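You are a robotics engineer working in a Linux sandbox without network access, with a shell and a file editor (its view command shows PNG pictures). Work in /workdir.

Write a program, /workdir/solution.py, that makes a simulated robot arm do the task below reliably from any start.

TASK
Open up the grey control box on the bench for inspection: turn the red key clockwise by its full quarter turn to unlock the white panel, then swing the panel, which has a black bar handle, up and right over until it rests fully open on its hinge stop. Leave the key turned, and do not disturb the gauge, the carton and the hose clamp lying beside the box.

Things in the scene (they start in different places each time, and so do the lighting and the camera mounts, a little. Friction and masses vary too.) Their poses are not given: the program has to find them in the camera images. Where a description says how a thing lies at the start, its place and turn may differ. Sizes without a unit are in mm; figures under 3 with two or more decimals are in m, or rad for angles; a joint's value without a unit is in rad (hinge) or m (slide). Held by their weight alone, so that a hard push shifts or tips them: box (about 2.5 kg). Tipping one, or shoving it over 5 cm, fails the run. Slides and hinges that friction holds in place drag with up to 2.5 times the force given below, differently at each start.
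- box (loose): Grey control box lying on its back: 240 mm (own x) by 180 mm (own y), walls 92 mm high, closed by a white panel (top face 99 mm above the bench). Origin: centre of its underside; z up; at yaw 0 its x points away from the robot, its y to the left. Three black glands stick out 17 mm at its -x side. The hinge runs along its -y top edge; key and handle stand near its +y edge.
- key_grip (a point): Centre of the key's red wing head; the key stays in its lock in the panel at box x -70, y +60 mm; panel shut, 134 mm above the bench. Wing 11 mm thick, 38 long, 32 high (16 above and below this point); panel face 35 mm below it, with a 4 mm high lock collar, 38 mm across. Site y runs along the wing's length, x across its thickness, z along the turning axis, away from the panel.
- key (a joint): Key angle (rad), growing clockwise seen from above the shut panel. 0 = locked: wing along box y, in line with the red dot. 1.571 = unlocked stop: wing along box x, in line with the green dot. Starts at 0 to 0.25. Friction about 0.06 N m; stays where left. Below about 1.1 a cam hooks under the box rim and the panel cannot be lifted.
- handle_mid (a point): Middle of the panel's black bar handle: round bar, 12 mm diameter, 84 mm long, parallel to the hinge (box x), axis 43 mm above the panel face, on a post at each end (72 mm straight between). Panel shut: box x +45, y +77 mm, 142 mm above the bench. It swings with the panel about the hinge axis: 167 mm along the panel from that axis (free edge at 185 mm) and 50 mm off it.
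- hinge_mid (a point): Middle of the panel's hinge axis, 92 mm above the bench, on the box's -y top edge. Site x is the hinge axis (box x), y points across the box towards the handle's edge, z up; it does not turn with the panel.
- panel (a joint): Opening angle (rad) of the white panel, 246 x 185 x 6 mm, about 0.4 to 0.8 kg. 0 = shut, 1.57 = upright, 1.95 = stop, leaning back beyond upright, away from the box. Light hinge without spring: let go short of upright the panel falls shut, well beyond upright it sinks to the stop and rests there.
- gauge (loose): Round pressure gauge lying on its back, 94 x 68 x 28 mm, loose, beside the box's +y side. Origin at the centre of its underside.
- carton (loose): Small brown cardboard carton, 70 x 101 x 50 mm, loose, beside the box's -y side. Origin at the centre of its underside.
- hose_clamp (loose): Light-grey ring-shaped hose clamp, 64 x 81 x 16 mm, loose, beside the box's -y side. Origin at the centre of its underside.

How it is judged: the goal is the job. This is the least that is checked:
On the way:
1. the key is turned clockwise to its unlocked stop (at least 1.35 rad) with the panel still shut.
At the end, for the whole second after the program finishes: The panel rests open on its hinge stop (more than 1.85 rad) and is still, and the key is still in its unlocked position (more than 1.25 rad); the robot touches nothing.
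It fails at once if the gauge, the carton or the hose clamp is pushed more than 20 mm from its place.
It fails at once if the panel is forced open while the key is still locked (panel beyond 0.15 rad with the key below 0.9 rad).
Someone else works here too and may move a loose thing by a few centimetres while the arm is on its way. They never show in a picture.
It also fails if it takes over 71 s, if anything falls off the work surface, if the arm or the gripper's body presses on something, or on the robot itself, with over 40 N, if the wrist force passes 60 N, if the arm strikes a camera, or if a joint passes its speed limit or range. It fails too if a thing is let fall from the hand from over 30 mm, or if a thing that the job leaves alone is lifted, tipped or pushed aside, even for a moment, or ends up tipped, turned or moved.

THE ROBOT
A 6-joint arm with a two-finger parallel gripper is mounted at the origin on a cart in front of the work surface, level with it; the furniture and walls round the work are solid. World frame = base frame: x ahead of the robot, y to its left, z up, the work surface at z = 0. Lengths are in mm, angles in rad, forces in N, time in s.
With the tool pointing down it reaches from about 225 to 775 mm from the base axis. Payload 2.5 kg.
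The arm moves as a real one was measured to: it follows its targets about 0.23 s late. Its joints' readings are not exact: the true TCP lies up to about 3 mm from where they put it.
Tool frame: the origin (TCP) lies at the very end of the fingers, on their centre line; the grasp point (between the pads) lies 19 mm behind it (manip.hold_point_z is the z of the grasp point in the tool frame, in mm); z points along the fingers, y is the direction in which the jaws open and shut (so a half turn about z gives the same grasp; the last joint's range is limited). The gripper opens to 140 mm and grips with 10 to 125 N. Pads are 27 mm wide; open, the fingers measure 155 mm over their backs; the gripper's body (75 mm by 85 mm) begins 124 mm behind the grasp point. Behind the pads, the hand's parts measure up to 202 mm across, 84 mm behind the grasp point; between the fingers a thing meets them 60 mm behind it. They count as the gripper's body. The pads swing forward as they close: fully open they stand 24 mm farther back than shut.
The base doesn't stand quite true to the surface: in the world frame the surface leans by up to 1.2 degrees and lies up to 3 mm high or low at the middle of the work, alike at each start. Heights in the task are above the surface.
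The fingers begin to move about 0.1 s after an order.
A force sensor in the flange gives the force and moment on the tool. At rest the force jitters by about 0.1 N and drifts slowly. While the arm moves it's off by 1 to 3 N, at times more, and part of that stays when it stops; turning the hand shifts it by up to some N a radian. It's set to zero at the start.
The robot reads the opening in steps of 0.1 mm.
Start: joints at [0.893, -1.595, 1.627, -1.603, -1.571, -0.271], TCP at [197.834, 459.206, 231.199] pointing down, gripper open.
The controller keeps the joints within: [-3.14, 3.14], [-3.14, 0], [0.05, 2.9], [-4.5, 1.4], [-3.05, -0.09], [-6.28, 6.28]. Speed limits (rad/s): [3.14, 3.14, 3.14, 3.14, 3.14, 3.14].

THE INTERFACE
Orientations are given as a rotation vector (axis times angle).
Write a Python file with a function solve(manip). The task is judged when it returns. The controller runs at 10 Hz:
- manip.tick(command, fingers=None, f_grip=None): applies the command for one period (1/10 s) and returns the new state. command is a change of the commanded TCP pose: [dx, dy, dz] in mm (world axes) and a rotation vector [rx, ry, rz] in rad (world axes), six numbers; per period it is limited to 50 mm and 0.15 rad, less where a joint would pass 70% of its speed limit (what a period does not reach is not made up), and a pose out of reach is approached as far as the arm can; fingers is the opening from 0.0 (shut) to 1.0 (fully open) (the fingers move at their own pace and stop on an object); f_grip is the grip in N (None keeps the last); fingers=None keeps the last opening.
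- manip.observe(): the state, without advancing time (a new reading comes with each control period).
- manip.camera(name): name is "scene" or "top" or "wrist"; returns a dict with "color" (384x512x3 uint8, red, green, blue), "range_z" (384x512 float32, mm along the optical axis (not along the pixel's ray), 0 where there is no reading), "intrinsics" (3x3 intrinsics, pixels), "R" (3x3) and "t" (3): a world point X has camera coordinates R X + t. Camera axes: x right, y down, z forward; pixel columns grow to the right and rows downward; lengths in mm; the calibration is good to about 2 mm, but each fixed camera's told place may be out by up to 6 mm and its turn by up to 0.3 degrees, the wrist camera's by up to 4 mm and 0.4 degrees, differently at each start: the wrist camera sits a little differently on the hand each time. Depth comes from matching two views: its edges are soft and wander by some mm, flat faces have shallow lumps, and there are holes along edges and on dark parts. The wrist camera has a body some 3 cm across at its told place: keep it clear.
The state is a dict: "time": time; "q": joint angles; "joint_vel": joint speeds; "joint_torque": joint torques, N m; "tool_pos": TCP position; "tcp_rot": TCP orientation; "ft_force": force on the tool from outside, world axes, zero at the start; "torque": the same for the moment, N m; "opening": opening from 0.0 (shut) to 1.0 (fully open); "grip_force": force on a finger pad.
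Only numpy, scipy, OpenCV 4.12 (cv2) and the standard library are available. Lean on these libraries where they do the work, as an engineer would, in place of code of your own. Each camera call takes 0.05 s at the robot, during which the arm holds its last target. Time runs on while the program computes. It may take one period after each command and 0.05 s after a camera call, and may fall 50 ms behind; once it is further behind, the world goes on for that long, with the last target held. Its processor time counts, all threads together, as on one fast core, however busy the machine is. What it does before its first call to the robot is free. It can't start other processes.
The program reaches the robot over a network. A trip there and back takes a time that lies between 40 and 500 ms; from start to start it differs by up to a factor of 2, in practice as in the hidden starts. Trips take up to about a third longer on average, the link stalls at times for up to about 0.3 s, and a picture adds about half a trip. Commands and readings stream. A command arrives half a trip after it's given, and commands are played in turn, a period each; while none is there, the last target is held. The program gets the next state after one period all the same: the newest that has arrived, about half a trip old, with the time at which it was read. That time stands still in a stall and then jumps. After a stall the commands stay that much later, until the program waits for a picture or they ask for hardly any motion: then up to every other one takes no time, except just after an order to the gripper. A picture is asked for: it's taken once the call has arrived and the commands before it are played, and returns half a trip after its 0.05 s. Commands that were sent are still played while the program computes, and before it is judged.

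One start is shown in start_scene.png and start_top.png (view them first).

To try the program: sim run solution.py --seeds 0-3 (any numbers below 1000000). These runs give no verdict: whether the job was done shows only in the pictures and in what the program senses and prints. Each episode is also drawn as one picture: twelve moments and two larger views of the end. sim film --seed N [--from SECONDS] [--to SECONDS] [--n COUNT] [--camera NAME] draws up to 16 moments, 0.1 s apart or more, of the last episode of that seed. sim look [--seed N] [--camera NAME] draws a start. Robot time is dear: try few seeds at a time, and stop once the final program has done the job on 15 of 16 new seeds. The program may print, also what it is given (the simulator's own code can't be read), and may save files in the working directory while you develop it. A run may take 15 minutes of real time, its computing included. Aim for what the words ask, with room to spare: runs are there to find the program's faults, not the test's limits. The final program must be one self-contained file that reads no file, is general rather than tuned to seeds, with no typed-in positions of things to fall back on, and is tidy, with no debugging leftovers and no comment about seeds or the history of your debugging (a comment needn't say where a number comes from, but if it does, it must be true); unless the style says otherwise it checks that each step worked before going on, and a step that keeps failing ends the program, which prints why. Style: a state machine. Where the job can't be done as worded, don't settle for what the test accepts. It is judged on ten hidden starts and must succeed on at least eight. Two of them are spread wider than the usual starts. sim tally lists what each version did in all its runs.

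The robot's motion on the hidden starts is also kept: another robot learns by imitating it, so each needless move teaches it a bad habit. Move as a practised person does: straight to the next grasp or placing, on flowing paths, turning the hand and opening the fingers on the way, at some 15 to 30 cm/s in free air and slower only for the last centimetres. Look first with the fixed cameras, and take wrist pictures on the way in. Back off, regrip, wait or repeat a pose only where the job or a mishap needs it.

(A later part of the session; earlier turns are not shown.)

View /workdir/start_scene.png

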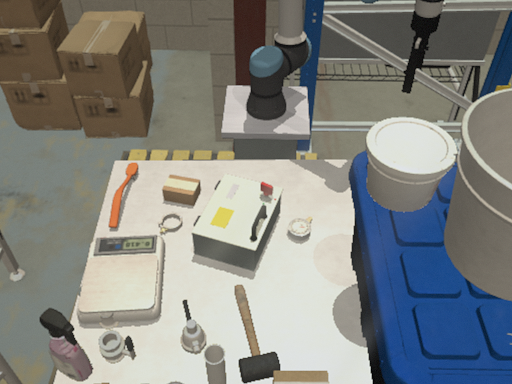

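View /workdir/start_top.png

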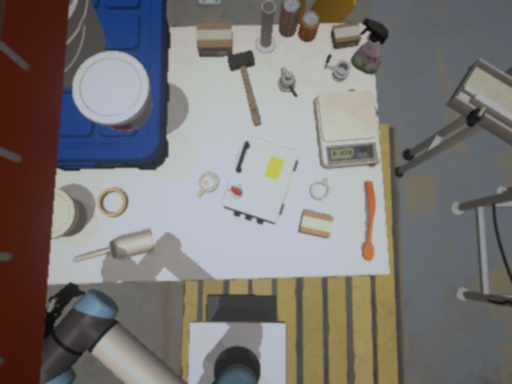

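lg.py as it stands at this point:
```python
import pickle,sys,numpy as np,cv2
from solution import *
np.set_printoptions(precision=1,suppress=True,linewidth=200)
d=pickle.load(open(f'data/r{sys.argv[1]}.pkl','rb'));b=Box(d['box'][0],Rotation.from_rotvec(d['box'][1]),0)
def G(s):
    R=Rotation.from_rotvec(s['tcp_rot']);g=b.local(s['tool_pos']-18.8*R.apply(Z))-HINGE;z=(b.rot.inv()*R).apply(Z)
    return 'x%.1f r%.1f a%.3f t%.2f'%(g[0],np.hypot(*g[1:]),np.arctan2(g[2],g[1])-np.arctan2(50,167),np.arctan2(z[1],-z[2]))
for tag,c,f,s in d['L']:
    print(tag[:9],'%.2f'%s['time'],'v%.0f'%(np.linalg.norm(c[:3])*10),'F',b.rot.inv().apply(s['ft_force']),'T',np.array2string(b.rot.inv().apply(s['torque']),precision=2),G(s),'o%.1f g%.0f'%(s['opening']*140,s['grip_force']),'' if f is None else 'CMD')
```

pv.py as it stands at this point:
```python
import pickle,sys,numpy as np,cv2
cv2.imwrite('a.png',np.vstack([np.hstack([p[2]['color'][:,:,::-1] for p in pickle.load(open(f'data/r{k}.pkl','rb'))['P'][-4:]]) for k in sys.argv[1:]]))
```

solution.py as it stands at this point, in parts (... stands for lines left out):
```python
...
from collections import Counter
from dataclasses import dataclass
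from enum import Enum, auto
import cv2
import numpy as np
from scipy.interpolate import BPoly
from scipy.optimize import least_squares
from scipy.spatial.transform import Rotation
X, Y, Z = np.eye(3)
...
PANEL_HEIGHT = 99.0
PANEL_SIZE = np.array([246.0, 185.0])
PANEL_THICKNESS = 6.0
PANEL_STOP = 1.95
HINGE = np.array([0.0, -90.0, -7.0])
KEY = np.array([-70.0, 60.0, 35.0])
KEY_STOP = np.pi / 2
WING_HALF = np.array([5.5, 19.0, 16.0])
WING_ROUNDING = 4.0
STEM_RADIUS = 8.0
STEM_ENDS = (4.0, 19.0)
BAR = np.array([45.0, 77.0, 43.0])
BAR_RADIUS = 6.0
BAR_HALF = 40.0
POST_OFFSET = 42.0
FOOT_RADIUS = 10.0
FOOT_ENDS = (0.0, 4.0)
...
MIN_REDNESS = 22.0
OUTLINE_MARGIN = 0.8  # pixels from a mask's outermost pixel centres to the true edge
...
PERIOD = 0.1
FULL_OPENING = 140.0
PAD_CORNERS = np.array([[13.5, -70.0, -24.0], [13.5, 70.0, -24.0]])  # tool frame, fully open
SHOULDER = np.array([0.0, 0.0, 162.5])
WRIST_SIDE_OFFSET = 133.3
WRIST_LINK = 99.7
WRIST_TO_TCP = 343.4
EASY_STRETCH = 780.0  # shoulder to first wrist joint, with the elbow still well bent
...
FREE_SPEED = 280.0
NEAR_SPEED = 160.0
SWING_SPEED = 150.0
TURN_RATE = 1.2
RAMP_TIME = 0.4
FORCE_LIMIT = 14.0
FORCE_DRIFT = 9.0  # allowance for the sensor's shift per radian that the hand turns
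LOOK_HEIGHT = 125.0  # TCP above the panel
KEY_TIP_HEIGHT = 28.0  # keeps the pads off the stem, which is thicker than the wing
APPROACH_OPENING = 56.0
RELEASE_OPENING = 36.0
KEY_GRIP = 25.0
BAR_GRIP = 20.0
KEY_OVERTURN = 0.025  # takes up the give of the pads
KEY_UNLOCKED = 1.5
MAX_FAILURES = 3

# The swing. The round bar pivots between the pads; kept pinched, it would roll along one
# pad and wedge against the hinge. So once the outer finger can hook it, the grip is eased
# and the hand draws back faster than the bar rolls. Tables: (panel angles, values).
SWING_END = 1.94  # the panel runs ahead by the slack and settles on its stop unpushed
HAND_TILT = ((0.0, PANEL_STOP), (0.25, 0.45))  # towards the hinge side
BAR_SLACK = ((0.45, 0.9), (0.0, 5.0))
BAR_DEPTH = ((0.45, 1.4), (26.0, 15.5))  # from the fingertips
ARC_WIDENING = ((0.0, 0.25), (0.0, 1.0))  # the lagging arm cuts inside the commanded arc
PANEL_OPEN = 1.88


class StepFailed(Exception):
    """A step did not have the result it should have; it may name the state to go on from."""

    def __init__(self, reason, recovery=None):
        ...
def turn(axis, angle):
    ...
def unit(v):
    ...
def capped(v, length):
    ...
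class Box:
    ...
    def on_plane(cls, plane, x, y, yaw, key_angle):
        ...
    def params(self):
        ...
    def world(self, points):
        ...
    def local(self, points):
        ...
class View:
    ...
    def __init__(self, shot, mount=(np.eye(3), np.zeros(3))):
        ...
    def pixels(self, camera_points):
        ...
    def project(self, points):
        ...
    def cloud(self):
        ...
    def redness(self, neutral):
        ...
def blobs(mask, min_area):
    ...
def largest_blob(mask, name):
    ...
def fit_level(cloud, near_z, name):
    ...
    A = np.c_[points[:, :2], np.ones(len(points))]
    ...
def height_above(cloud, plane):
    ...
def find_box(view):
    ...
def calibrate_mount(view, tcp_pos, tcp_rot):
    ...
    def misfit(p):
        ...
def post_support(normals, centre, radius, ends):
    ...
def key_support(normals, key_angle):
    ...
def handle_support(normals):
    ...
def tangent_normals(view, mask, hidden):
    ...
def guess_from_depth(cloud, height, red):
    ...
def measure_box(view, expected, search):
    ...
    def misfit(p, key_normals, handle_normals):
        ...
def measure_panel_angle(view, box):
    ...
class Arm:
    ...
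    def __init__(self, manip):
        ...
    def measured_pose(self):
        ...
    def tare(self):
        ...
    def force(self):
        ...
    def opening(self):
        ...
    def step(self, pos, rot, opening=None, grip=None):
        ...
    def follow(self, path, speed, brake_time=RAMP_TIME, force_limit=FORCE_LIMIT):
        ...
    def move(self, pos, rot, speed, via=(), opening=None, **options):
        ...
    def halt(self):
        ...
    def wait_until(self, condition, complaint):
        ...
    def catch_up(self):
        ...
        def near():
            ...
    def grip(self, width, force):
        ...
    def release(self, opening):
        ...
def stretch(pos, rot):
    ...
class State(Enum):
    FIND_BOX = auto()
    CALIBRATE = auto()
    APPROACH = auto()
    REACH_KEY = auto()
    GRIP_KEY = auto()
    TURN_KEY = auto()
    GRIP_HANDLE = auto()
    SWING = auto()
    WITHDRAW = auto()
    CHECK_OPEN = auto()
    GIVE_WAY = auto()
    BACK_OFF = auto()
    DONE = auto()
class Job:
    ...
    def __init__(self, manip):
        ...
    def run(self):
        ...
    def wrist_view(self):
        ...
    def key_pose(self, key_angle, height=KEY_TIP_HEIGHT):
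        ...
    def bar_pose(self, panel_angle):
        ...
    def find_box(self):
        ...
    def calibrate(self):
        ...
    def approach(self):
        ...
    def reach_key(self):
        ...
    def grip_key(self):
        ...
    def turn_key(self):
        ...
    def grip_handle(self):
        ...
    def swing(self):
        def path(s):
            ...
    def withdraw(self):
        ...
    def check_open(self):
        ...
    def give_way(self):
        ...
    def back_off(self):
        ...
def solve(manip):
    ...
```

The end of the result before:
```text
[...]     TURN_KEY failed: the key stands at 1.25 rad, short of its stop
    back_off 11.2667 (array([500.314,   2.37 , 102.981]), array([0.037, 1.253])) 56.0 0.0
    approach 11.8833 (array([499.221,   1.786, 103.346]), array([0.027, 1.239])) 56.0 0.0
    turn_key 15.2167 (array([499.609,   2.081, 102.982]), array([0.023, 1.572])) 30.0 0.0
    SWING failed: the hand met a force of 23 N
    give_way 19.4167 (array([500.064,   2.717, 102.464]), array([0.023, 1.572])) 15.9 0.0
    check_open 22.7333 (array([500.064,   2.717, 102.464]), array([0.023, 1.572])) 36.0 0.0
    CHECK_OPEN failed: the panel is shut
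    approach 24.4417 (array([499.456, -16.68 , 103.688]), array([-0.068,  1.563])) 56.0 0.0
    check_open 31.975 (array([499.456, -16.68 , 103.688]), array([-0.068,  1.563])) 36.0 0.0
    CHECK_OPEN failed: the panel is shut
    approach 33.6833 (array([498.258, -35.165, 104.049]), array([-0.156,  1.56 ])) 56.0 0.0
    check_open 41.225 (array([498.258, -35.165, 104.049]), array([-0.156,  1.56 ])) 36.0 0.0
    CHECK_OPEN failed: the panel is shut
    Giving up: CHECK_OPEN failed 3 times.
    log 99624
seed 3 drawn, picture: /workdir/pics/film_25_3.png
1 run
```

```bash
cd /workdir; python3 lg.py 99624 | awk '$2>26.9 && $2<31.2'; sim film --seed 3 --from 27.9 --to 30.1 --n 12 --camera wrist
```

```text
grip_hand 26.97 v16 F [ 1.  -2.1 -1.2] T [-0.4  -0.09 -0.02] x16.8 r191.4 a-0.053 t0.21 o56.0 g0 
grip_hand 27.07 v0 F [ 1.2 -3.1 -1.4] T [-0.44 -0.09 -0.03] x25.1 r193.2 a-0.060 t0.22 o56.0 g0 
grip_hand 27.16 v0 F [ 0.8 -3.1 -0.9] T [-0.47 -0.09 -0.04] x30.2 r194.3 a-0.065 t0.24 o56.0 g0 
grip_hand 27.27 v0 F [-0.2 -2.3 -1.1] T [-0.48 -0.06 -0.03] x33.6 r195.1 a-0.067 t0.24 o56.0 g0 
grip_hand 27.37 v0 F [ 0.5 -2.6 -0.6] T [-0.48 -0.04 -0.03] x35.0 r195.4 a-0.068 t0.25 o56.0 g0 CMD
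grip_hand 27.47 v0 F [ 0.3 -2.3 -1.4] T [-0.48 -0.04 -0.02] x35.6 r195.5 a-0.069 t0.25 o56.0 g0 
grip_hand 27.57 v0 F [ 0.1 -2.3 -1.7] T [-0.48 -0.03 -0.02] x35.9 r195.6 a-0.069 t0.25 o35.7 g0 
grip_hand 27.67 v0 F [ -0.2 -13.4   1.6] T [-2.44  0.14  0.12] x36.1 r195.6 a-0.069 t0.25 o10.9 g15 
swing 27.77 v18 F [-0.8 -4.1 -0.1] T [-0.83  0.33  0.11] x36.1 r195.5 a-0.069 t0.25 o10.8 g21 
swing 27.87 v54 F [-0.6 -3.9 -1. ] T [-0.84  0.22  0.08] x36.1 r195.5 a-0.069 t0.25 o10.8 g20 
swing 27.97 v90 F [ 2.4 -2.5 -6.4] T [-0.8  -0.58 -0.13] x36.0 r195.5 a-0.067 t0.25 o10.8 g20 
swing 28.07 v126 F [ 2.2 -1.9 -7.1] T [-0.75 -0.63 -0.13] x36.0 r195.4 a-0.056 t0.25 o10.8 g20 
swing 28.17 v144 F [ 3.  -1.3 -8. ] T [-0.56 -0.57 -0.12] x36.2 r195.1 a-0.031 t0.25 o10.8 g20 
swing 28.26 v144 F [ 1.3 -1.3 -8.7] T [-0.45 -0.23 -0.04] x36.4 r194.6 a0.006 t0.26 o10.8 g20 
swing 28.37 v143 F [-1.5  0.6 -5.7] T [-0.14  0.31  0.1 ] x36.8 r193.8 a0.065 t0.27 o10.8 g20 
swing 28.47 v144 F [-1.2  1.3 -7.2] T [-0.09  0.32  0.08] x37.5 r192.6 a0.130 t0.27 o10.8 g20 CMD
swing 28.57 v144 F [-0.2  1.3 -6.6] T [0.08 0.27 0.03] x38.3 r191.3 a0.201 t0.28 o10.8 g19 CMD
swing 28.66 v144 F [-0.9  0.2 -5.3] T [0.06 0.31 0.04] x39.1 r190.0 a0.268 t0.29 o11.4 g8 CMD
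swing 28.77 v144 F [ 0.9  2.6 -1.3] T [ 0.58  0.01 -0.06] x40.3 r188.6 a0.350 t0.30 o12.3 g2 CMD
swing 28.87 v144 F [-0.3  3.  -2.9] T [ 0.53 -0.   -0.08] x41.2 r187.1 a0.426 t0.31 o13.1 g2 CMD
swing 28.97 v144 F [ 0.9  1.5 -3.9] T [ 0.5  -0.01 -0.09] x42.2 r185.6 a0.502 t0.31 o14.0 g2 CMD
swing 29.07 v144 F [ 0.9  1.3 -2.7] T [ 0.49 -0.02 -0.09] x43.2 r184.1 a0.580 t0.32 o14.9 g2 CMD
swing 29.17 v144 F [ 1.2 -1.7 -0.8] T [-0.61 -0.05 -0.02] x44.4 r182.5 a0.660 t0.33 o15.6 g0 CMD
swing 29.27 v144 F [ 1.  -2.1  0.6] T [-0.63 -0.05 -0.02] x45.5 r181.2 a0.739 t0.34 o15.9 g0 CMD
swing 29.37 v144 F [ 0.9 -2.4  0.6] T [-0.63 -0.05 -0.01] x46.7 r180.1 a0.818 t0.34 o15.9 g0 CMD
swing 29.47 v144 F [ 0.2 -1.1 -1.3] T [-0.64 -0.05 -0.01] x47.9 r179.0 a0.898 t0.35 o15.9 g0 CMD
swing 29.57 v144 F [ 0.2 -0.4 -0.3] T [-0.66 -0.06 -0.02] x49.2 r178.1 a0.978 t0.36 o15.9 g0 CMD
swing 29.67 v144 F [ 1.2 -1.5 -1.5] T [-0.68 -0.06 -0.02] x50.4 r177.3 a1.059 t0.37 o15.9 g0 CMD
swing 29.77 v144 F [ 1.1 -1.4 -1.8] T [-0.7  -0.05 -0.01] x51.7 r176.4 a1.140 t0.38 o15.9 g0 CMD
swing 29.87 v144 F [ 1.4 -1.9 -0.2] T [-0.7  -0.05 -0.02] x52.9 r175.5 a1.222 t0.39 o15.9 g0 CMD
swing 29.97 v135 F [ 0.6 -2.9  0.7] T [-0.72 -0.05 -0.01] x54.2 r174.3 a1.304 t0.39 o15.9 g0 CMD
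swing 30.07 v117 F [ 0.6 -1.9 -0.8] T [-0.76 -0.06 -0.02] x55.5 r172.8 a1.386 t0.40 o15.9 g0 CMD
swing 30.17 v99 F [ 1.7 -2.5  1. ] T [-0.79 -0.07 -0.02] x56.6 r171.4 a1.467 t0.41 o15.9 g0 CMD
swing 30.27 v81 F [-0.4 -2.1 -0.3] T [-0.82 -0.08 -0.02] x57.7 r170.0 a1.544 t0.42 o15.9 g0 CMD
swing 30.37 v63 F [ 0.7 -2.9 -0.1] T [-0.83 -0.08 -0.02] x58.6 r168.8 a1.615 t0.43 o15.9 g0 CMD
swing 30.47 v45 F [ 1.4 -3.7 -1.4] T [-0.85 -0.07 -0.02] x59.4 r167.8 a1.676 t0.43 o15.9 g0 CMD
swing 30.57 v27 F [ 1.3 -2.6 -0.9] T [-0.85 -0.07 -0.02] x60.0 r167.1 a1.728 t0.44 o15.9 g0 CMD
swing 30.67 v9 F [ 1.2 -2.7 -0.2] T [-0.86 -0.08 -0.02] x60.5 r166.4 a1.769 t0.44 o15.9 g0 CMD
swing 30.77 v0 F [ 0.7 -2.7 -0.2] T [-0.86 -0.08 -0.01] x60.8 r166.0 a1.800 t0.44 o15.9 g0 
swing 30.87 v0 F [ 1.  -1.8 -0.5] T [-0.87 -0.07 -0.02] x61.0 r165.7 a1.820 t0.45 o15.9 g0 
withdraw 30.96 v16 F [ 0.8 -1.8 -0.2] T [-0.85 -0.07 -0.02] x61.1 r165.6 a1.831 t0.45 o15.9 g0 CMD
withdraw 31.07 v49 F [ 0.9 -1.9 -0.7] T [-0.84 -0.07 -0.02] x61.2 r165.6 a1.836 t0.45 o15.9 g0 CMD
withdraw 31.17 v81 F [ 0.9 -2.2 -0.8] T [-0.85 -0.07 -0.03] x61.2 r166.1 a1.838 t0.45 o34.7 g0 CMD
picture: /workdir/pics/part_1_3.png
```

```bash
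cd /workdir; python3 - <<'E'
s=open('solution.py').read()
i=s.index("# The swing.");j=s.index("PANEL_OPEN =")
s=s[:i]+'''# The swing. The box slides easily, so while the panel is heavy its bar is pinched and carried.
# Pivoting between the pads, the round bar rolls towards the fingertips; the hand draws back
# to match, or the bar would wedge against the hinge. Once the panel is light the grip is
# eased, and it goes over loosely caged. The tables are (panel angles, values).
SWING_END = 1.94  # the panel runs ahead by the slack and settles on its stop unpushed
HAND_TILT = ((1.1, PANEL_STOP), (0.17, 0.42))  # towards the hinge side
BAR_SLACK = ((1.15, 1.4), (0.0, 5.0))
BAR_DEPTH = ((0.0, 1.4), (26.0, 17.8))  # from the fingertips
ARC_WIDENING = ((0.0, 0.2), (0.0, 1.6))  # the lagging arm cuts inside the commanded arc
'''+s[j:]
open('solution.py','w').write(s)
E
cat > sw.py <<'E'
import pickle,sys
from solution import *
ims=[]
for k in sys.argv[1:]:
    d=pickle.load(open(f'data/r{k}.pkl','rb'));b=Box(d['box'][0],Rotation.from_rotvec(d['box'][1]),0);L=d['L']
    i=[n for n,l in enumerate(L) if l[0]=='swing'][0];F0=np.mean([l[3]['ft_force'] for l in L[i-5:i-1]],0);T0=L[i-3][3]['torque'];r=[]
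    for tag,c,f,s in L[i:i+35]:
        R=Rotation.from_rotvec(s['tcp_rot']);g=b.local(s['tool_pos']-22*R.apply(Z))-HINGE
        r.append([np.arctan2(g[2],g[1])-.29,*b.rot.inv().apply(s['ft_force']-F0),R.inv().apply(s['torque']-T0)[0]/.225])
    print(k)
    for n,x in zip(('a ','Fx','Fy','Fz','La'),np.array(r).T): print(n,*['%4.1f'%v for v in x])
    if 'S' in d:
        u,v=View(d['S'][0]).project(b.world(np.array([[60.,0,-20]])))[0].astype(int)
        A,B=[c['color'][v-75:v+55,u-75:u+65,::-1] for c in d['S']]
        ims.append(cv2.resize(np.vstack([B,cv2.absdiff(A,B)]),None,fx=3,fy=3,interpolation=cv2.INTER_NEAREST))
cv2.imwrite('a.png',np.hstack(ims))
E
python3 sw.py 32961 23543 19316 54753 >/dev/null; cp a.png b.png
cat solution.py wrap.py > dev.py && sim run dev.py --seeds 3,8,9 && python3 sw.py 99624 23543 54753
```

View /workdir/a.png

```text
seed 3: ran (14.81 s)
  peaks (forces smoothed over 0.04 s; joint_speed as a share of its limit): {'wrist_N': 6.99, 'joint_speed': 0.38}
  printed:
    find_box 0.375 (array([498.954,  -5.28 , 100.502]), array([0.043, 0.   ])) 140.0 0.0
    approach 2.9 (array([499.73 ,   2.847, 103.576]), array([0.047, 0.163])) 56.0 0.0
    turn_key 7.1333 (array([500.353,   2.91 , 102.956]), array([0.043, 1.571])) 29.9 0.0
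    The box is open: key at 1.57 rad, panel at 1.96 rad.
    check_open 13.25 (array([500.353,   2.91 , 102.956]), array([0.043, 1.571])) 36.0 0.0
    log 99624
seed 8: ran (14.01 s)
  peaks (forces smoothed over 0.04 s; joint_speed as a share of its limit): {'wrist_N': 14.14, 'joint_speed': 0.35}
  printed:
    find_box 0.2417 (array([486.244, -73.155,  98.293]), array([-0.134,  0.   ])) 140.0 0.0
    approach 2.725 (array([487.098, -70.738, 102.335]), array([-0.131,  0.146])) 56.0 0.0
    turn_key 6.7083 (array([487.234, -70.572, 102.497]), array([-0.142,  1.566])) 17.7 0.0
    The box is open: key at 1.57 rad, panel at 1.96 rad.
    check_open 12.55 (array([487.234, -70.572, 102.497]), array([-0.142,  1.566])) 36.0 0.0
    log 23543
seed 9: ran (14.32 s)
  peaks (forces smoothed over 0.04 s; joint_speed as a share of its limit): {'wrist_N': 10.67, 'joint_speed': 0.37}
  printed:
    find_box 0.25 (array([679.739,  36.442, 108.888]), array([0.492, 0.   ])) 140.0 0.0
    approach 2.925 (array([675.759,  37.644, 101.729]), array([0.484, 0.181])) 56.0 0.0
    turn_key 6.9083 (array([675.59 ,  37.323, 102.194]), array([0.476, 1.576])) 17.6 0.0
    The box is open: key at 1.58 rad, panel at 1.96 rad.
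    check_open 12.85 (array([675.59 ,  37.323, 102.194]), array([0.476, 1.576])) 36.0 0.4
    log 54753
seed 3 drawn, picture: /workdir/pics/film_28_3.png
seed 8 drawn, picture: /workdir/pics/film_28_8.png
seed 9 drawn, picture: /workdir/pics/film_28_9.png
3 run
99624
a  -0.0 -0.0 -0.0 -0.0  0.0  0.1  0.1  0.2  0.3  0.4  0.5  0.5  0.6  0.7  0.8  0.9  1.0  1.1  1.1  1.2  1.3  1.4  1.5  1.6  1.7  1.7  1.8  1.8  1.9  1.9  1.9  1.9  1.9  1.9  1.9
Fx -1.2 -1.0  1.2  1.0  1.3 -0.6 -1.8 -2.5 -1.0 -2.8 -2.9 -2.1 -3.4 -4.4 -2.5 -3.4 -1.6 -4.5 -1.7 -1.8 -0.4 -0.8 -0.5  0.1 -0.7  0.6  0.8  0.4  1.9  0.4  1.1  0.1  0.5  0.2  0.0
Fy  0.5  0.7  1.2  1.1  0.4  0.5 -0.8 -0.5  0.3  2.6  1.8  0.0  0.8  2.1  2.1  2.1  2.5  3.7  2.1  1.6  1.4  1.2  0.6  0.2  0.3 -0.7 -0.9 -1.0 -0.5 -1.3 -0.9 -0.7 -0.5 -0.3 -0.1
Fz  1.6  0.5 -4.8 -5.3 -5.5 -6.0 -6.0 -6.7 -5.4 -6.8 -5.8 -6.0 -5.5 -6.0 -3.9 -5.7 -4.5 -2.4  0.6  1.2  0.9  2.7  1.2  0.8  0.5  0.6 -2.3 -2.2 -1.2 -2.1 -1.7  0.2 -0.1 -0.3 -0.2
La  1.3  1.2  1.1  0.8  0.5 -0.5 -0.5 -0.3  0.6  1.1  1.6  1.9  2.4  2.8  2.7  3.6  3.4  3.1  2.6  2.6  1.9  1.1  0.1 -0.9 -1.5 -1.0 -3.6 -3.5 -3.8 -4.0 -4.1 -2.2 -2.1 -2.1 -2.0
23543
a  -0.0 -0.0 -0.0  0.0  0.0  0.1  0.2  0.3  0.3  0.4  0.5  0.6  0.7  0.8  0.8  0.9  1.0  1.1  1.2  1.3  1.4  1.4  1.5  1.6  1.7  1.8  1.8  1.9  1.9  1.9  1.9  1.9  1.9  1.9  1.9
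Fx -2.3 -0.2  1.2  1.8  0.8 -1.0 -3.9 -2.7 -2.6 -4.7 -3.4 -4.1 -2.8 -3.7 -3.2 -3.9 -2.7  0.8  0.1 -0.4 -0.1  0.2 -0.2 -0.8  0.6 -0.1 -1.0 -0.2  0.5  0.8  0.7  0.3  0.5  0.4  0.2
Fy  1.7  2.6  3.3  2.8  1.1 -0.1  1.0  1.3  0.7  2.7  0.7 -0.5 -0.1  0.7  1.3  1.5  1.8  4.0  3.9  1.9  3.0  0.6 -0.1 -0.8  0.8 -0.4 -1.0 -0.7 -0.9 -1.3 -0.6 -0.5 -0.7 -0.9  0.1
Fz  2.9 -2.8 -4.4 -5.8 -6.6 -6.0 -8.0 -6.4 -7.0 -7.0 -6.4 -6.4 -6.3 -7.3 -8.4 -8.7 -11.1 -0.2 -0.5 -0.6  2.6  1.8  0.6 -0.5 -0.3 -0.9 -0.9 -0.2 -1.7 -1.3  0.3  0.0  0.5 -0.3 -0.8
La  2.4  2.3  2.1  1.6  0.9 -0.2 -0.4 -0.4 -0.7 -0.1 -0.4 -0.8 -0.9 -0.8 -0.7 -0.7 -0.1  2.7  2.2  1.5  1.3  0.4 -0.5 -1.4 -1.7 -2.2 -3.2 -3.6 -3.9 -4.1 -2.2 -2.2 -2.1 -2.1 -2.1
54753
a  -0.0 -0.0 -0.0  0.0  0.0  0.1  0.2  0.3  0.3  0.4  0.5  0.6  0.7  0.8  0.8  0.9  1.0  1.1  1.2  1.3  1.4  1.4  1.5  1.6  1.7  1.8  1.8  1.9  1.9  1.9  1.9  1.9  1.9  1.9  1.9
Fx -2.7 -0.2  1.4  2.3  1.8  1.6  0.7  0.3  3.0  3.4  4.7  4.7  3.3  3.8  3.5  3.5  1.1  0.3  0.1  1.4  1.1  0.8  1.1  0.6  0.2  1.3 -0.1 -1.3 -0.3  0.8 -0.4  0.2  0.3 -0.0  0.2
Fy -0.6 -0.5 -1.2 -1.3 -1.4 -1.3 -1.9  0.8 -1.1 -0.7 -0.3  1.6  0.4  0.8 -0.9  0.5  1.4  1.6  0.8  1.8 -1.5  0.0  1.1 -1.0 -0.9 -0.7 -2.2 -1.9 -0.8 -0.4 -1.4 -1.1  0.2 -0.6  0.0
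Fz  2.4 -2.1 -4.5 -4.7 -7.5 -7.4 -7.6 -5.1 -6.0 -5.8 -5.3 -7.1 -5.5 -5.6 -6.3 -6.2 -6.5 -1.0 -2.0 -1.1  0.9  0.2  2.3 -1.0 -0.6 -0.9 -1.3 -1.5 -2.9 -2.1 -1.0 -0.6 -1.5 -1.4 -0.6
La -0.1 -1.2 -2.2 -2.3 -2.9 -2.4 -2.0 -1.0 -0.6 -0.2  0.5  0.7  0.7  0.1  0.2  0.6  0.8  2.0  1.9  1.4  1.1  0.5 -0.3 -1.1 -1.4 -2.2 -2.9 -3.0 -3.3 -3.5 -2.5 -1.8 -1.8 -1.8 -1.8
```

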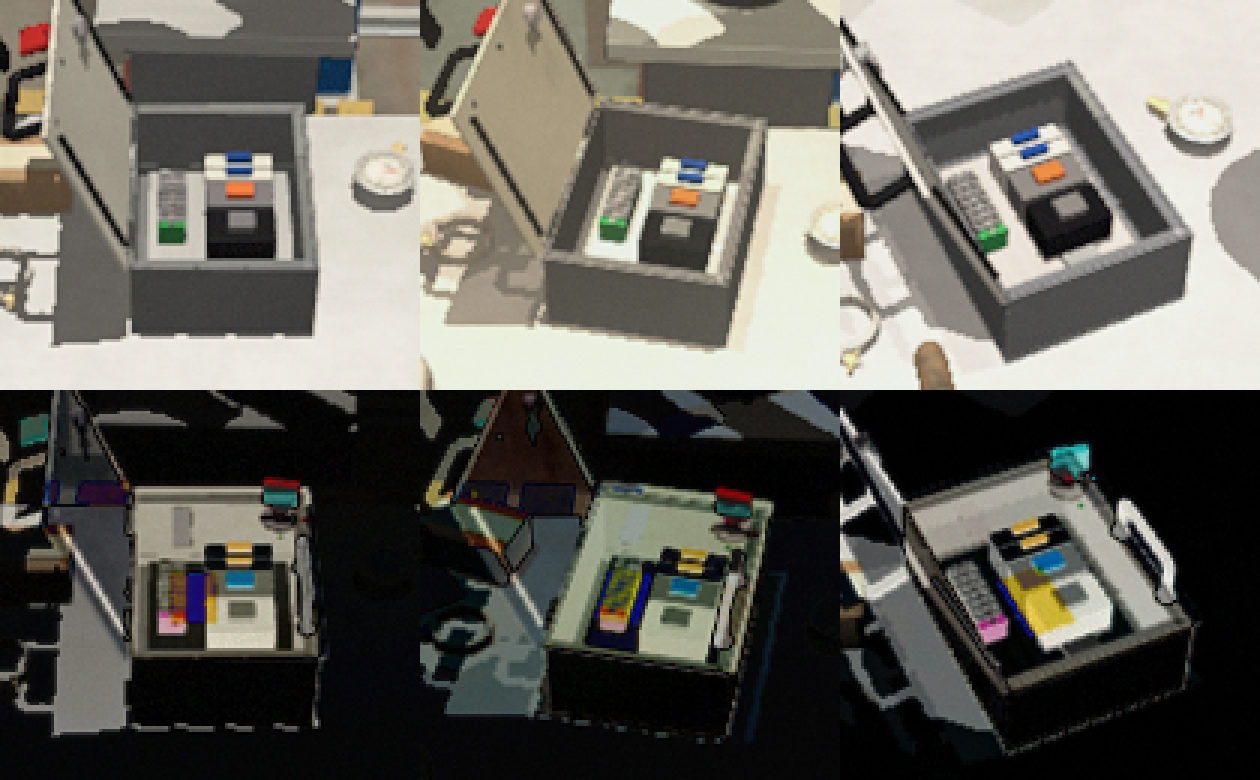

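```bash
cd /workdir; sed -i 's/KEY_OVERTURN = 0.025/KEY_OVERTURN = 0.02/' solution.py; sed -i "s/\[28,25,0\]/[-38,22,0]/; /n=='turn_key'/d; s/\[-8,20,0\]/[-32,0,0]/" faults.py; cat solution.py wrap.py faults.py > dev2.py && sim run dev2.py --seeds 3; cat solution.py
```

```text
seed 3: stopped at 4.88 s: the force at the wrist passed 60 N (4.88 s)
  peaks (forces smoothed over 0.04 s; joint_speed as a share of its limit): {'wrist_N': 63.78, 'joint_speed': 0.33}
  printed:
    find_box 0.375 (array([498.954,  -5.28 , 100.502]), array([0.043, 0.   ])) 140.0 0.0
    approach 2.7 (array([460.954,  16.72 , 100.502]), array([0.043, 0.   ])) 56.0 0.0
    APPROACH failed: the key is not in the wrist picture
    find_box 2.9167 (array([500.647,  -3.32 , 100.784]), array([0.073, 0.   ])) 56.0 0.0
    approach 3.6333 (array([500.051,   2.666, 103.575]), array([0.048, 0.166])) 56.0 0.0
    log 99624
seed 3 drawn, picture: /workdir/pics/film_29_3.png
1 run
"""Unlock the control box with its key and swing its panel over onto the hinge stop.

A fixed camera finds the box; the wrist camera, calibrated on the fingertips, then
measures key and handle from their outlines. The state machine is class Job.

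Units are mm, rad, N and s. The box frame used here has the task's axes, with its
origin raised to the face of the shut panel.
"""
from collections import Counter
from dataclasses import dataclass
from enum import Enum, auto

import cv2
import numpy as np
from scipy.interpolate import BPoly
from scipy.optimize import least_squares
from scipy.spatial.transform import Rotation

X, Y, Z = np.eye(3)

# The box, in the box frame.
PANEL_HEIGHT = 99.0
PANEL_SIZE = np.array([246.0, 185.0])
PANEL_THICKNESS = 6.0
PANEL_STOP = 1.95
HINGE = np.array([0.0, -90.0, -7.0])
KEY = np.array([-70.0, 60.0, 35.0])
KEY_STOP = np.pi / 2
WING_HALF = np.array([5.5, 19.0, 16.0])
WING_ROUNDING = 4.0
STEM_RADIUS = 8.0
STEM_ENDS = (4.0, 19.0)
BAR = np.array([45.0, 77.0, 43.0])
BAR_RADIUS = 6.0
BAR_HALF = 40.0
POST_OFFSET = 42.0
FOOT_RADIUS = 10.0
FOOT_ENDS = (0.0, 4.0)

# The pictures.
MIN_REDNESS = 22.0
OUTLINE_MARGIN = 0.8  # pixels from a mask's outermost pixel centres to the true edge

# The robot.
PERIOD = 0.1
FULL_OPENING = 140.0
PAD_CORNERS = np.array([[13.5, -70.0, -24.0], [13.5, 70.0, -24.0]])  # tool frame, fully open
SHOULDER = np.array([0.0, 0.0, 162.5])
WRIST_SIDE_OFFSET = 133.3
WRIST_LINK = 99.7
WRIST_TO_TCP = 343.4
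EASY_STRETCH = 780.0  # shoulder to first wrist joint, with the elbow still well bent

# The way of working.
FREE_SPEED = 280.0
NEAR_SPEED = 160.0
SWING_SPEED = 150.0
TURN_RATE = 1.2
RAMP_TIME = 0.4
FORCE_LIMIT = 14.0
FORCE_DRIFT = 9.0  # allowance for the sensor's shift per radian that the hand turns
LOOK_HEIGHT = 125.0  # TCP above the panel
KEY_TIP_HEIGHT = 28.0  # keeps the pads off the stem, which is thicker than the wing
APPROACH_OPENING = 56.0
RELEASE_OPENING = 36.0
KEY_GRIP = 25.0
BAR_GRIP = 20.0
KEY_OVERTURN = 0.02  # takes up the give of the pads
KEY_UNLOCKED = 1.5
MAX_FAILURES = 3

# The swing. The box slides easily, so while the panel is heavy its bar is pinched and carried.
# Pivoting between the pads, the round bar rolls towards the fingertips; the hand draws back
# to match, or the bar would wedge against the hinge. Once the panel is light the grip is
# eased, and it goes over loosely caged. The tables are (panel angles, values).
SWING_END = 1.94  # the panel runs ahead by the slack and settles on its stop unpushed
HAND_TILT = ((1.1, PANEL_STOP), (0.17, 0.42))  # towards the hinge side
BAR_SLACK = ((1.15, 1.4), (0.0, 5.0))
BAR_DEPTH = ((0.0, 1.4), (26.0, 17.8))  # from the fingertips
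ARC_WIDENING = ((0.0, 0.2), (0.0, 1.6))  # the lagging arm cuts inside the commanded arc
PANEL_OPEN = 1.88


class StepFailed(Exception):
    """A step did not have the result it should have; it may name the state to go on from."""

    def __init__(self, reason, recovery=None):
        super().__init__(reason)
        self.recovery = recovery


def turn(axis, angle):
    return Rotation.from_rotvec(axis * angle)


def unit(v):
    return v / np.linalg.norm(v, axis=-1, keepdims=True)


def capped(v, length):
    return v * length / max(length, np.linalg.norm(v))


@dataclass
class Box:
    origin: np.ndarray
    rot: Rotation
    key_angle: float

    @classmethod
    def on_plane(cls, plane, x, y, yaw, key_angle):
        """The box whose panel face lies in the plane z = plane . (x, y, 1)."""
        lean = Rotation.from_rotvec([plane[1], -plane[0], 0.0])
        return cls(np.array([x, y, plane @ [x, y, 1.0]]), lean * turn(Z, yaw), key_angle)

    def params(self):
        along = self.rot.apply(X)
        return np.array([*self.origin[:2], np.arctan2(along[1], along[0]), self.key_angle])

    def world(self, points):
        return self.origin + self.rot.apply(points)

    def local(self, points):
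        return self.rot.inv().apply(points - self.origin)


# ---------------------------------------------------------------- seeing

class View:
    """One picture; mount is a correction (rotation, shift) of its camera coordinates."""

    def __init__(self, shot, mount=(np.eye(3), np.zeros(3))):
        self.red, self.green, self.blue = cv2.split(shot["color"].astype(np.float32))
        self.brightness = np.maximum(self.red, np.maximum(self.green, self.blue))
        self.depth = shot["range_z"]
        self.K = np.asarray(shot["intrinsics"])
        self.R = mount[0] @ shot["R"]
        self.t = mount[0] @ shot["t"] + mount[1]
        self.centre = -self.R.T @ self.t

    def pixels(self, camera_points):
        p = camera_points @ self.K.T
        return p[:, :2] / p[:, 2:]

    def project(self, points):
        return self.pixels(points @ self.R.T + self.t)

    def cloud(self):
        """The world point of every pixel, NaN where there is no reading."""
        v, u = np.indices(self.depth.shape, dtype=np.float32)
        z = np.where(self.depth > 0, self.depth, np.nan)
        back = np.c_[self.R.T @ np.linalg.inv(self.K), self.centre]
        return cv2.transform(cv2.merge([u * z, v * z, z]), back)

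    def redness(self, neutral):
        """Excess of red, balanced on neutral pixels: nil for yellow, and not drowned by glare."""
        r, g, b = (c * (200 / max(np.median(c[neutral][::8]), 1)) for c in (self.red, self.green, self.blue))
        return r - g - np.abs(g - b)


def blobs(mask, min_area):
    """The connected parts of a mask, largest first."""
    _, labels, stats, _ = cv2.connectedComponentsWithStats(mask.astype(np.uint8))
    areas = stats[:, cv2.CC_STAT_AREA]
    return [labels == i for i in np.argsort(-areas) if i > 0 and areas[i] >= min_area]


def largest_blob(mask, name):
    parts = blobs(mask, 100)
    if not parts:
        raise StepFailed(f"the {name} is not in the wrist picture")
    return parts[0]


def fit_level(cloud, near_z, name):
    """The main, nearly level plane z = plane . (x, y, 1) close to a height."""
    points = cloud[::4, ::4].reshape(-1, 3)
    points = points[np.abs(points[:, 2] - near_z) < 28]
    if len(points) < 300:
        raise StepFailed(f"the {name} is not in the picture")
    A = np.c_[points[:, :2], np.ones(len(points))]
    plane = np.array([0.0, 0.0, np.median(points[:, 2])])
    for tolerance in (12.0, 6.0, 3.0, 2.0):
        keep = np.abs(A @ plane - points[:, 2]) < tolerance
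        plane = np.linalg.lstsq(A[keep], points[keep, 2], rcond=None)[0]
    return plane


def height_above(cloud, plane):
    return cloud[..., 2] - (cloud[..., 0] * plane[0] + cloud[..., 1] * plane[1] + plane[2])


def find_box(view):
    """A panel-sized rectangle at the panel's height with a red key on it, or None."""
    cloud = view.cloud()
    plane = fit_level(cloud, 0.0, "bench") + PANEL_HEIGHT * Z
    height = height_above(cloud, plane)
    face = cv2.morphologyEx((np.abs(height) < 12).astype(np.uint8), cv2.MORPH_OPEN, np.ones((3, 3)))
    red = view.redness(np.abs(height + PANEL_HEIGHT) < 5) > MIN_REDNESS
    reds = cloud[red & (height > -10) & (height < 70)]
    for part in blobs(face, 1200):
        centre, size, degrees = cv2.minAreaRect(cloud[part][:, :2].copy())
        if np.abs(sorted(size, reverse=True) - PANEL_SIZE).max() > 28:
            continue
        long_side = np.radians(degrees + (90 if size[0] < size[1] else 0))
        for yaw in (long_side, long_side - np.pi):
            box = Box.on_plane(plane, *centre, yaw, 0.0)
            if np.sum(np.linalg.norm((reds - box.world(KEY))[:, :2], axis=1) < 35) >= 6:
                return box
    return None


def calibrate_mount(view, tcp_pos, tcp_rot):
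    """The correction that puts the open pads' corners where the wrist picture shows them."""
    corners = (tcp_pos + tcp_rot.apply(PAD_CORNERS)) @ view.R.T + view.t
    template = np.ones((12, 12), np.float32)
    template[6:, :6] = 0
    seen = []
    for pixel, pattern in zip(view.pixels(corners), (template, cv2.flip(template, 1))):
        u, v = np.rint(pixel).astype(int) - 24
        scores = cv2.matchTemplate(view.brightness[v:v + 48, u:u + 48], pattern, cv2.TM_CCOEFF_NORMED)
        _, score, _, place = cv2.minMaxLoc(scores)
        if score < 0.7:
            raise StepFailed("the fingertips are not clear in the wrist picture")
        seen.append(np.add(place, (u, v)) + 5.5)

    def misfit(p):
        moved = Rotation.from_rotvec(p[:3]).apply(corners) + p[3:]
        return np.r_[(view.pixels(moved) - seen).ravel() / 0.5, p[:3] / 0.003, p[3:] / 2.5]

    p = least_squares(misfit, np.zeros(6), method="lm").x
    return Rotation.from_rotvec(p[:3]).as_matrix(), p[3:]


def post_support(normals, centre, radius, ends):
    """How far an upright cylinder reaches along each normal."""
    return (normals[:, :2] @ centre[:2] + radius * np.hypot(normals[:, 0], normals[:, 1])
            + np.outer(normals[:, 2], ends).max(axis=1))


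def key_support(normals, key_angle):
    """How far the key reaches along each normal (box frame)."""
    in_wing = np.abs(turn(Z, key_angle).apply(normals))
    wing = normals @ KEY + in_wing @ (WING_HALF - WING_ROUNDING) + WING_ROUNDING
    return np.maximum(wing, post_support(normals, KEY, STEM_RADIUS, STEM_ENDS))


def handle_support(normals):
    """How far the handle reaches along each normal (box frame)."""
    along = np.abs(normals[:, 0])
    bar = normals @ BAR + BAR_HALF * along + BAR_RADIUS
    return np.maximum(bar, post_support(normals, BAR, FOOT_RADIUS, FOOT_ENDS) + POST_OFFSET * along)


def tangent_normals(view, mask, hidden):
    """World normals of the planes through the camera that touch an outline's visible part."""
    contours, _ = cv2.findContours(mask.astype(np.uint8), cv2.RETR_EXTERNAL, cv2.CHAIN_APPROX_SIMPLE)
    outline = np.vstack(contours)[:, 0]
    angles = np.linspace(0, 2 * np.pi, 120, endpoint=False)
    outward = np.c_[np.cos(angles), np.sin(angles)]
    touch = outline[np.argmax(outline @ outward.T, axis=0)]
    lines = np.c_[outward, -np.sum(outward * touch, axis=1) - OUTLINE_MARGIN]
    return unit(lines[~hidden[touch[:, 1], touch[:, 0]]] @ view.K @ view.R)


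def guess_from_depth(cloud, height, red):
    """Rough box parameters from the tops of wing and bar, the fingers being well above them."""
    tops = (height > 36) & (height < 58)
    wing = cloud[largest_blob(tops & red, "key")][:, :2]
    key = wing.mean(axis=0)
    near_key = np.hypot(cloud[..., 0] - key[0], cloud[..., 1] - key[1]) < 175
    bar = cloud[largest_blob(tops & ~red & near_key, "handle")][:, :2]
    wing_dir, bar_dir = (cv2.fitLine(p.copy(), cv2.DIST_L2, 0, 0.01, 0.01)[:2, 0] for p in (wing, bar))
    bar_dir = bar_dir * np.sign(bar_dir @ (bar.mean(axis=0) - key))
    yaw = np.arctan2(bar_dir[1], bar_dir[0])
    key_angle = (yaw - np.arctan2(wing_dir[1], wing_dir[0]) + 0.75 * np.pi) % np.pi - 0.25 * np.pi
    return np.array([*(key - turn(Z, yaw).apply(KEY)[:2]), yaw, key_angle])


def measure_box(view, expected, search):
    """Fit the shut box to the outlines of key and handle in a wrist picture.

    With search the box may be anywhere in view, without it only where it is expected.
    """
    cloud = view.cloud()
    plane = fit_level(cloud, expected.origin[2], "panel")
    height = height_above(cloud, plane)
    face = np.abs(height) < 3
    white = np.percentile(view.brightness[face][::8], 90)
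    redness = np.where(height < -10, 0, view.redness(face))
    key = largest_blob(redness > MIN_REDNESS, "key")
    key = largest_blob(redness > 0.25 * np.median(redness[key]), "key")
    params = guess_from_depth(cloud, height, key) if search else expected.params()
    posts = [BAR + POST_OFFSET * side * X for side in (-1, 1)]
    skeleton = np.array([posts[0] * (X + Y), *posts, posts[1] * (X + Y)])

    def misfit(p, key_normals, handle_normals):
        box = Box.on_plane(plane, *p)
        eye, axes = box.local(view.centre), box.rot.as_matrix()
        k, h = key_normals @ axes, handle_normals @ axes
        return np.r_[key_support(k, box.key_angle) - k @ eye, handle_support(h) - h @ eye]

    for _ in range(2):
        # Dark things outside a sleeve round the handle, mostly the fingers, may hide an outline.
        line = Box.on_plane(plane, *params).world(skeleton)
        width = 2.6 * FOOT_RADIUS * view.K[0, 0] / (view.R[2] @ (line[0] - view.centre))
        sleeve = cv2.polylines(np.zeros(key.shape, np.uint8),
                               [np.rint(view.project(line)).astype(np.int32)], False, 1, int(width)) > 0
        if not sleeve.any():
            raise StepFailed("the handle is not in the wrist picture")
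        black = np.percentile(view.brightness[sleeve], 20)
        shade = (view.brightness - black) / max(white - black, 1.0)
        others = cv2.erode(((shade < 0.15) & ~sleeve & ~key).astype(np.uint8), np.ones((3, 3)))
        hidden = cv2.dilate(others, np.ones((9, 9)), borderValue=1) > 0
        normals = [tangent_normals(view, mask, hidden)
                   for mask in (key, largest_blob(sleeve & (shade < 0.27), "handle"))]
        if len(normals[0]) < 30 or (search and len(normals[1]) < 30):
            raise StepFailed("too little of key and handle is in view")
        fit = least_squares(misfit, params, args=normals, loss="soft_l1", f_scale=0.5,
                            x_scale=[1, 1, 0.01, 0.05], ftol=1e-4, max_nfev=15)
        params = fit.x
    if np.percentile(np.abs(fit.fun), 80) > 2.0:
        raise StepFailed("the outlines in the wrist picture do not match key and handle")
    return Box.on_plane(plane, *params)


def measure_panel_angle(view, box):
    """The opening angle at which most depth points lie on the panel or on its bar."""
    points = view.cloud()[::2, ::2].reshape(-1, 3)
    points = box.local(points[np.isfinite(points[:, 2])]) - HINGE
    radius = np.hypot(points[:, 1], points[:, 2])
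    points = points[(np.abs(points[:, 0]) < 105) & (radius > 120) & (radius < 190) & (points[:, 2] > 0)]
    angles = np.arange(0.0, 2.2, 0.01)
    votes = []
    for angle in angles:
        _, y, z = (HINGE + turn(X, -angle).apply(points)).T
        off = np.minimum(np.abs(z + PANEL_THICKNESS / 2), np.hypot(y - BAR[1], z - BAR[2]))
        votes.append(np.maximum(0, 1 - (off / 9) ** 2).sum())
    if max(votes) < 40:
        raise StepFailed("the panel is not in the wrist picture")
    return angles[np.argmax(votes)]


# ---------------------------------------------------------------- moving

class Arm:
    """Keeps the commanded TCP pose and streams smooth, force-guarded paths."""

    def __init__(self, manip):
        self.manip = manip
        self.state = manip.observe()
        self.pos, self.rot = self.measured_pose()
        self.tare()

    def measured_pose(self):
        return np.array(self.state["tool_pos"]), Rotation.from_rotvec(self.state["tcp_rot"])

    def tare(self):
        """Count forces from the present reading; the hand must be free."""
        self.tare_force, self.tare_rot = np.array(self.state["ft_force"]), self.measured_pose()[1]

    @property
    def force(self):
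        return self.state["ft_force"] - self.tare_force

    @property
    def opening(self):
        return self.state["opening"] * FULL_OPENING

    def step(self, pos, rot, opening=None, grip=None):
        """One period towards a pose, asking for less than the controller's limits."""
        shift, twist = capped(pos - self.pos, 35.0), capped((rot * self.rot.inv()).as_rotvec(), 0.14)
        fingers = None if opening is None else opening / FULL_OPENING
        self.state = self.manip.tick(np.r_[shift, twist], fingers, grip)
        self.pos, self.rot = self.pos + shift, Rotation.from_rotvec(twist) * self.rot

    def follow(self, path, speed, brake_time=RAMP_TIME, force_limit=FORCE_LIMIT):
        """Run along path(s) -> (pos, rot, opening or None) from s = 0 to 1, easing in and out."""
        s = np.linspace(0, 1, 25)
        points, rots, _ = zip(*map(path, s))
        rots = Rotation.concatenate(rots)
        legs = np.maximum(np.linalg.norm(np.diff(points, axis=0), axis=1) / speed,
                          (rots[1:] * rots[:-1].inv()).magnitude() / TURN_RATE)
        cruise = np.r_[0, np.cumsum(legs + 1e-6)]
        ticks = int(np.ceil((cruise[-1] + (RAMP_TIME + brake_time) / 2) / PERIOD))
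        t = (np.arange(ticks) + 0.5) * PERIOD
        pace = np.minimum(1, np.minimum(t / RAMP_TIME, t[::-1] / brake_time))
        for at in np.interp(np.cumsum(pace) / pace.sum(), cruise / cruise[-1], s):
            self.step(*path(at))
            force = np.linalg.norm(self.force)
            if force > force_limit + FORCE_DRIFT * (self.rot * self.tare_rot.inv()).magnitude():
                self.halt()
                raise StepFailed(f"the hand met a force of {force:.0f} N")

    def move(self, pos, rot, speed, via=(), opening=None, **options):
        """Go to a pose on a Bezier curve with the control points via, turning on the way."""
        curve = BPoly(np.array([self.pos, *via, pos])[:, None], [0, 1])
        start, change = self.rot, (rot * self.rot.inv()).as_rotvec()
        self.follow(lambda s: (curve(s), turn(change, s) * start, opening), speed, **options)

    def halt(self):
        """Call the target back to where the force was met, giving way to it a little."""
        pos, rot = self.measured_pose()
        pos = pos + unit(self.force)
        for _ in range(8):
            self.step(pos, rot)

    def wait_until(self, condition, complaint):
        for _ in range(20):
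            if condition():
                return
            self.step(self.pos, self.rot)
        raise StepFailed(complaint)

    def catch_up(self):
        """Let the arm come so near its target that it is there before the fingers act."""
        def near():
            pos, rot = self.measured_pose()
            return np.linalg.norm(pos - self.pos) < 5 and (rot * self.rot.inv()).magnitude() < 0.05

        self.wait_until(near, "the arm does not reach its target")

    def grip(self, width, force):
        """Close on a thing and check that it is as thick as it should be."""
        self.tare()
        self.step(self.pos, self.rot, 0.0, force)
        self.wait_until(lambda: self.state["grip_force"] > 0.6 * force and self.opening < width + 3,
                        "the fingers do not close firmly")
        if self.opening < width - 4:
            raise StepFailed("the fingers closed on nothing")

    def release(self, opening):
        """Open the fingers, waiting only until they have left what they held."""
        self.step(self.pos, self.rot, opening)
        self.wait_until(lambda: self.opening > 16, "the fingers do not open")


def stretch(pos, rot):
    """The distance from the shoulder to the first wrist joint that a TCP pose needs."""
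    pointing = rot.apply(Z)
    wrist = pos - WRIST_TO_TCP * pointing
    base_angle = np.arctan2(wrist[1], wrist[0]) - np.arcsin(WRIST_SIDE_OFFSET / np.hypot(*wrist[:2]))
    side = turn(Z, base_angle).apply(Y)
    joint = wrist - WRIST_SIDE_OFFSET * side - WRIST_LINK * unit(np.cross(pointing, side))
    return np.linalg.norm(joint - SHOULDER)


# ---------------------------------------------------------------- the job

class State(Enum):
    FIND_BOX = auto()
    CALIBRATE = auto()
    APPROACH = auto()
    REACH_KEY = auto()
    GRIP_KEY = auto()
    TURN_KEY = auto()
    GRIP_HANDLE = auto()
    SWING = auto()
    WITHDRAW = auto()
    CHECK_OPEN = auto()
    GIVE_WAY = auto()
    BACK_OFF = auto()
    DONE = auto()


class Job:
    """Each state's method does one step, checks it, and returns the next state."""

    def __init__(self, manip):
        self.manip = manip
        self.arm = Arm(manip)
        self.mount = None
        self.box = None
        self.lean = 0.0
        self.pinch = None
        self.panel_angle = 0.0

    def run(self):
        table = {  # state: (its step, the state that follows a failure)
            State.FIND_BOX: (self.find_box, State.FIND_BOX),
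            State.CALIBRATE: (self.calibrate, State.CALIBRATE),
            State.APPROACH: (self.approach, State.FIND_BOX),
            State.REACH_KEY: (self.reach_key, State.BACK_OFF),
            State.GRIP_KEY: (self.grip_key, State.BACK_OFF),
            State.TURN_KEY: (self.turn_key, State.BACK_OFF),
            State.GRIP_HANDLE: (self.grip_handle, State.BACK_OFF),
            State.SWING: (self.swing, State.GIVE_WAY),
            State.WITHDRAW: (self.withdraw, State.WITHDRAW),
            State.CHECK_OPEN: (self.check_open, State.CHECK_OPEN),
            State.GIVE_WAY: (self.give_way, State.GIVE_WAY),
            State.BACK_OFF: (self.back_off, State.BACK_OFF),
        }
        failures = Counter()
        state = State.FIND_BOX
        while state is not State.DONE:
            step, recovery = table[state]
            try:
                state = step()
            except StepFailed as why:
                failures[state] += 1
                print(f"{state.name} failed: {why}")
                if failures[state] >= MAX_FAILURES:
                    print(f"Giving up: {state.name} failed {MAX_FAILURES} times.")
                    return
                state = why.recovery or recovery

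    def wrist_view(self):
        return View(self.manip.camera("wrist"), self.mount)

    def key_pose(self, key_angle, height=KEY_TIP_HEIGHT):
        """The TCP on the key's axis, with the jaws across the wing."""
        rot = self.box.rot * turn(Z, KEY_STOP - key_angle) * turn(X, np.pi)
        return self.box.world([*KEY[:2], height]), rot

    def bar_pose(self, panel_angle):
        """The TCP when the bar lies against the outer finger's pad."""
        tilt, slack, depth, widening = (np.interp(panel_angle, *table) for table in
                                        (HAND_TILT, BAR_SLACK, BAR_DEPTH, ARC_WIDENING))
        spoke = turn(X, panel_angle).apply(BAR - HINGE)
        bar = self.box.world(HINGE + spoke + widening * unit(spoke))
        rot = self.box.rot * turn(X, tilt) * turn(Y, -self.lean) * turn(X, np.pi)
        return bar + rot.apply([0.0, slack / 2, depth]), rot

    def find_box(self):
        for camera in ("top", "scene"):
            self.box = find_box(View(self.manip.camera(camera)))
            if self.box is not None:
                return State.CALIBRATE if self.mount is None else State.APPROACH
        raise StepFailed("neither fixed camera shows the shut box")

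    def calibrate(self):
        self.mount = calibrate_mount(View(self.manip.camera("wrist")), self.arm.pos, self.arm.rot)
        return State.APPROACH

    def approach(self):
        pos, rot = self.key_pose(self.box.key_angle, LOOK_HEIGHT)
        arch = 0.12 * np.linalg.norm(pos - self.arm.pos)
        self.arm.move(pos, rot, FREE_SPEED, via=[pos + arch * Z], opening=APPROACH_OPENING, brake_time=0.2)
        self.box = measure_box(self.wrist_view(), self.box, search=True)
        return State.REACH_KEY

    def reach_key(self):
        pos, rot = self.key_pose(self.box.key_angle)
        self.arm.tare()
        self.arm.move(pos, rot, NEAR_SPEED, via=[pos + h * Z for h in (75, 55, 30)], brake_time=0.5)
        seen = measure_box(self.wrist_view(), self.box, search=False)
        miss = np.linalg.norm(seen.world(KEY) - self.box.world(KEY))
        if miss > 3:
            raise StepFailed(f"the key is {miss:.0f} mm from the middle of the fingers")
        return State.GRIP_KEY if self.box.key_angle < KEY_UNLOCKED else State.GRIP_HANDLE

    def grip_key(self):
        self.arm.grip(2 * WING_HALF[0], KEY_GRIP)
        return State.TURN_KEY

    def turn_key(self):
        start, end = self.box.key_angle, KEY_STOP + KEY_OVERTURN
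        self.arm.follow(lambda s: (*self.key_pose(start + s * (end - start)), None), NEAR_SPEED, brake_time=0.6)
        self.arm.catch_up()
        self.arm.release(APPROACH_OPENING)
        self.box.key_angle = KEY_STOP
        self.box = measure_box(self.wrist_view(), self.box, search=False)
        if self.box.key_angle < KEY_UNLOCKED:
            raise StepFailed(f"the key stands at {self.box.key_angle:.2f} rad, short of its stop")
        return State.GRIP_HANDLE

    def grip_handle(self):
        # For a far box the wrist leans towards the robot, to keep the whole swing in reach.
        for lean in np.linspace(0.0, 0.45, 10):
            self.lean = lean
            if max(stretch(*self.bar_pose(a)) for a in (1.2, 1.6, SWING_END)) < EASY_STRETCH:
                break
        # The turned wing is nearly in line with the bar: the open fingers pass along both.
        self.arm.tare()
        self.arm.move(*self.bar_pose(0.0), NEAR_SPEED, brake_time=0.5)
        self.arm.catch_up()
        self.arm.grip(2 * BAR_RADIUS, BAR_GRIP)
        self.pinch, self.panel_angle = self.arm.opening, 0.0
        return State.SWING

    def swing(self):
        def path(s):
            angle = self.panel_angle + s * (SWING_END - self.panel_angle)
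            slack = np.interp(angle, *BAR_SLACK)
            return (*self.bar_pose(angle), self.pinch + slack if slack > 0 else None)

        self.arm.follow(path, SWING_SPEED, brake_time=0.8)
        self.arm.catch_up()
        return State.WITHDRAW

    def withdraw(self):
        pos, rot = self.bar_pose(SWING_END)
        self.arm.move(pos - 65 * rot.apply(Z), rot, NEAR_SPEED, opening=RELEASE_OPENING)
        return State.CHECK_OPEN

    def check_open(self):
        self.panel_angle = measure_panel_angle(self.wrist_view(), self.box)
        if self.panel_angle < 0.1:
            raise StepFailed("the panel is shut", State.APPROACH)
        if self.panel_angle < PANEL_OPEN:
            raise StepFailed(f"the panel stands at {self.panel_angle:.2f} rad, short of its stop")
        print(f"The box is open: key at {self.box.key_angle:.2f} rad, panel at {self.panel_angle:.2f} rad.")
        return State.DONE

    def give_way(self):
        """After a jam in the swing: yield to the force, and shift the rest of the arc to match."""
        for _ in range(25):
            if np.linalg.norm(self.arm.force) < FORCE_LIMIT / 2:
                self.panel_angle = min(np.linspace(0.0, SWING_END, 200),
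                                       key=lambda a: np.linalg.norm(self.bar_pose(a)[0] - self.arm.pos))
                self.box.origin += self.arm.pos - self.bar_pose(self.panel_angle)[0]
                return State.SWING
            self.arm.step(self.arm.pos + capped(0.02 * self.arm.force, 0.5), self.arm.rot)
        raise StepFailed("the force on the handle does not ease")

    def back_off(self):
        """Leave the shut panel straight upwards, for a fresh look."""
        self.arm.release(APPROACH_OPENING)
        above = self.box.world([*self.box.local(self.arm.pos)[:2], LOOK_HEIGHT])
        self.arm.move(above, self.arm.rot, NEAR_SPEED, force_limit=2 * FORCE_LIMIT)
        self.arm.tare()
        return State.APPROACH


def solve(manip):
    Job(manip).run()
```

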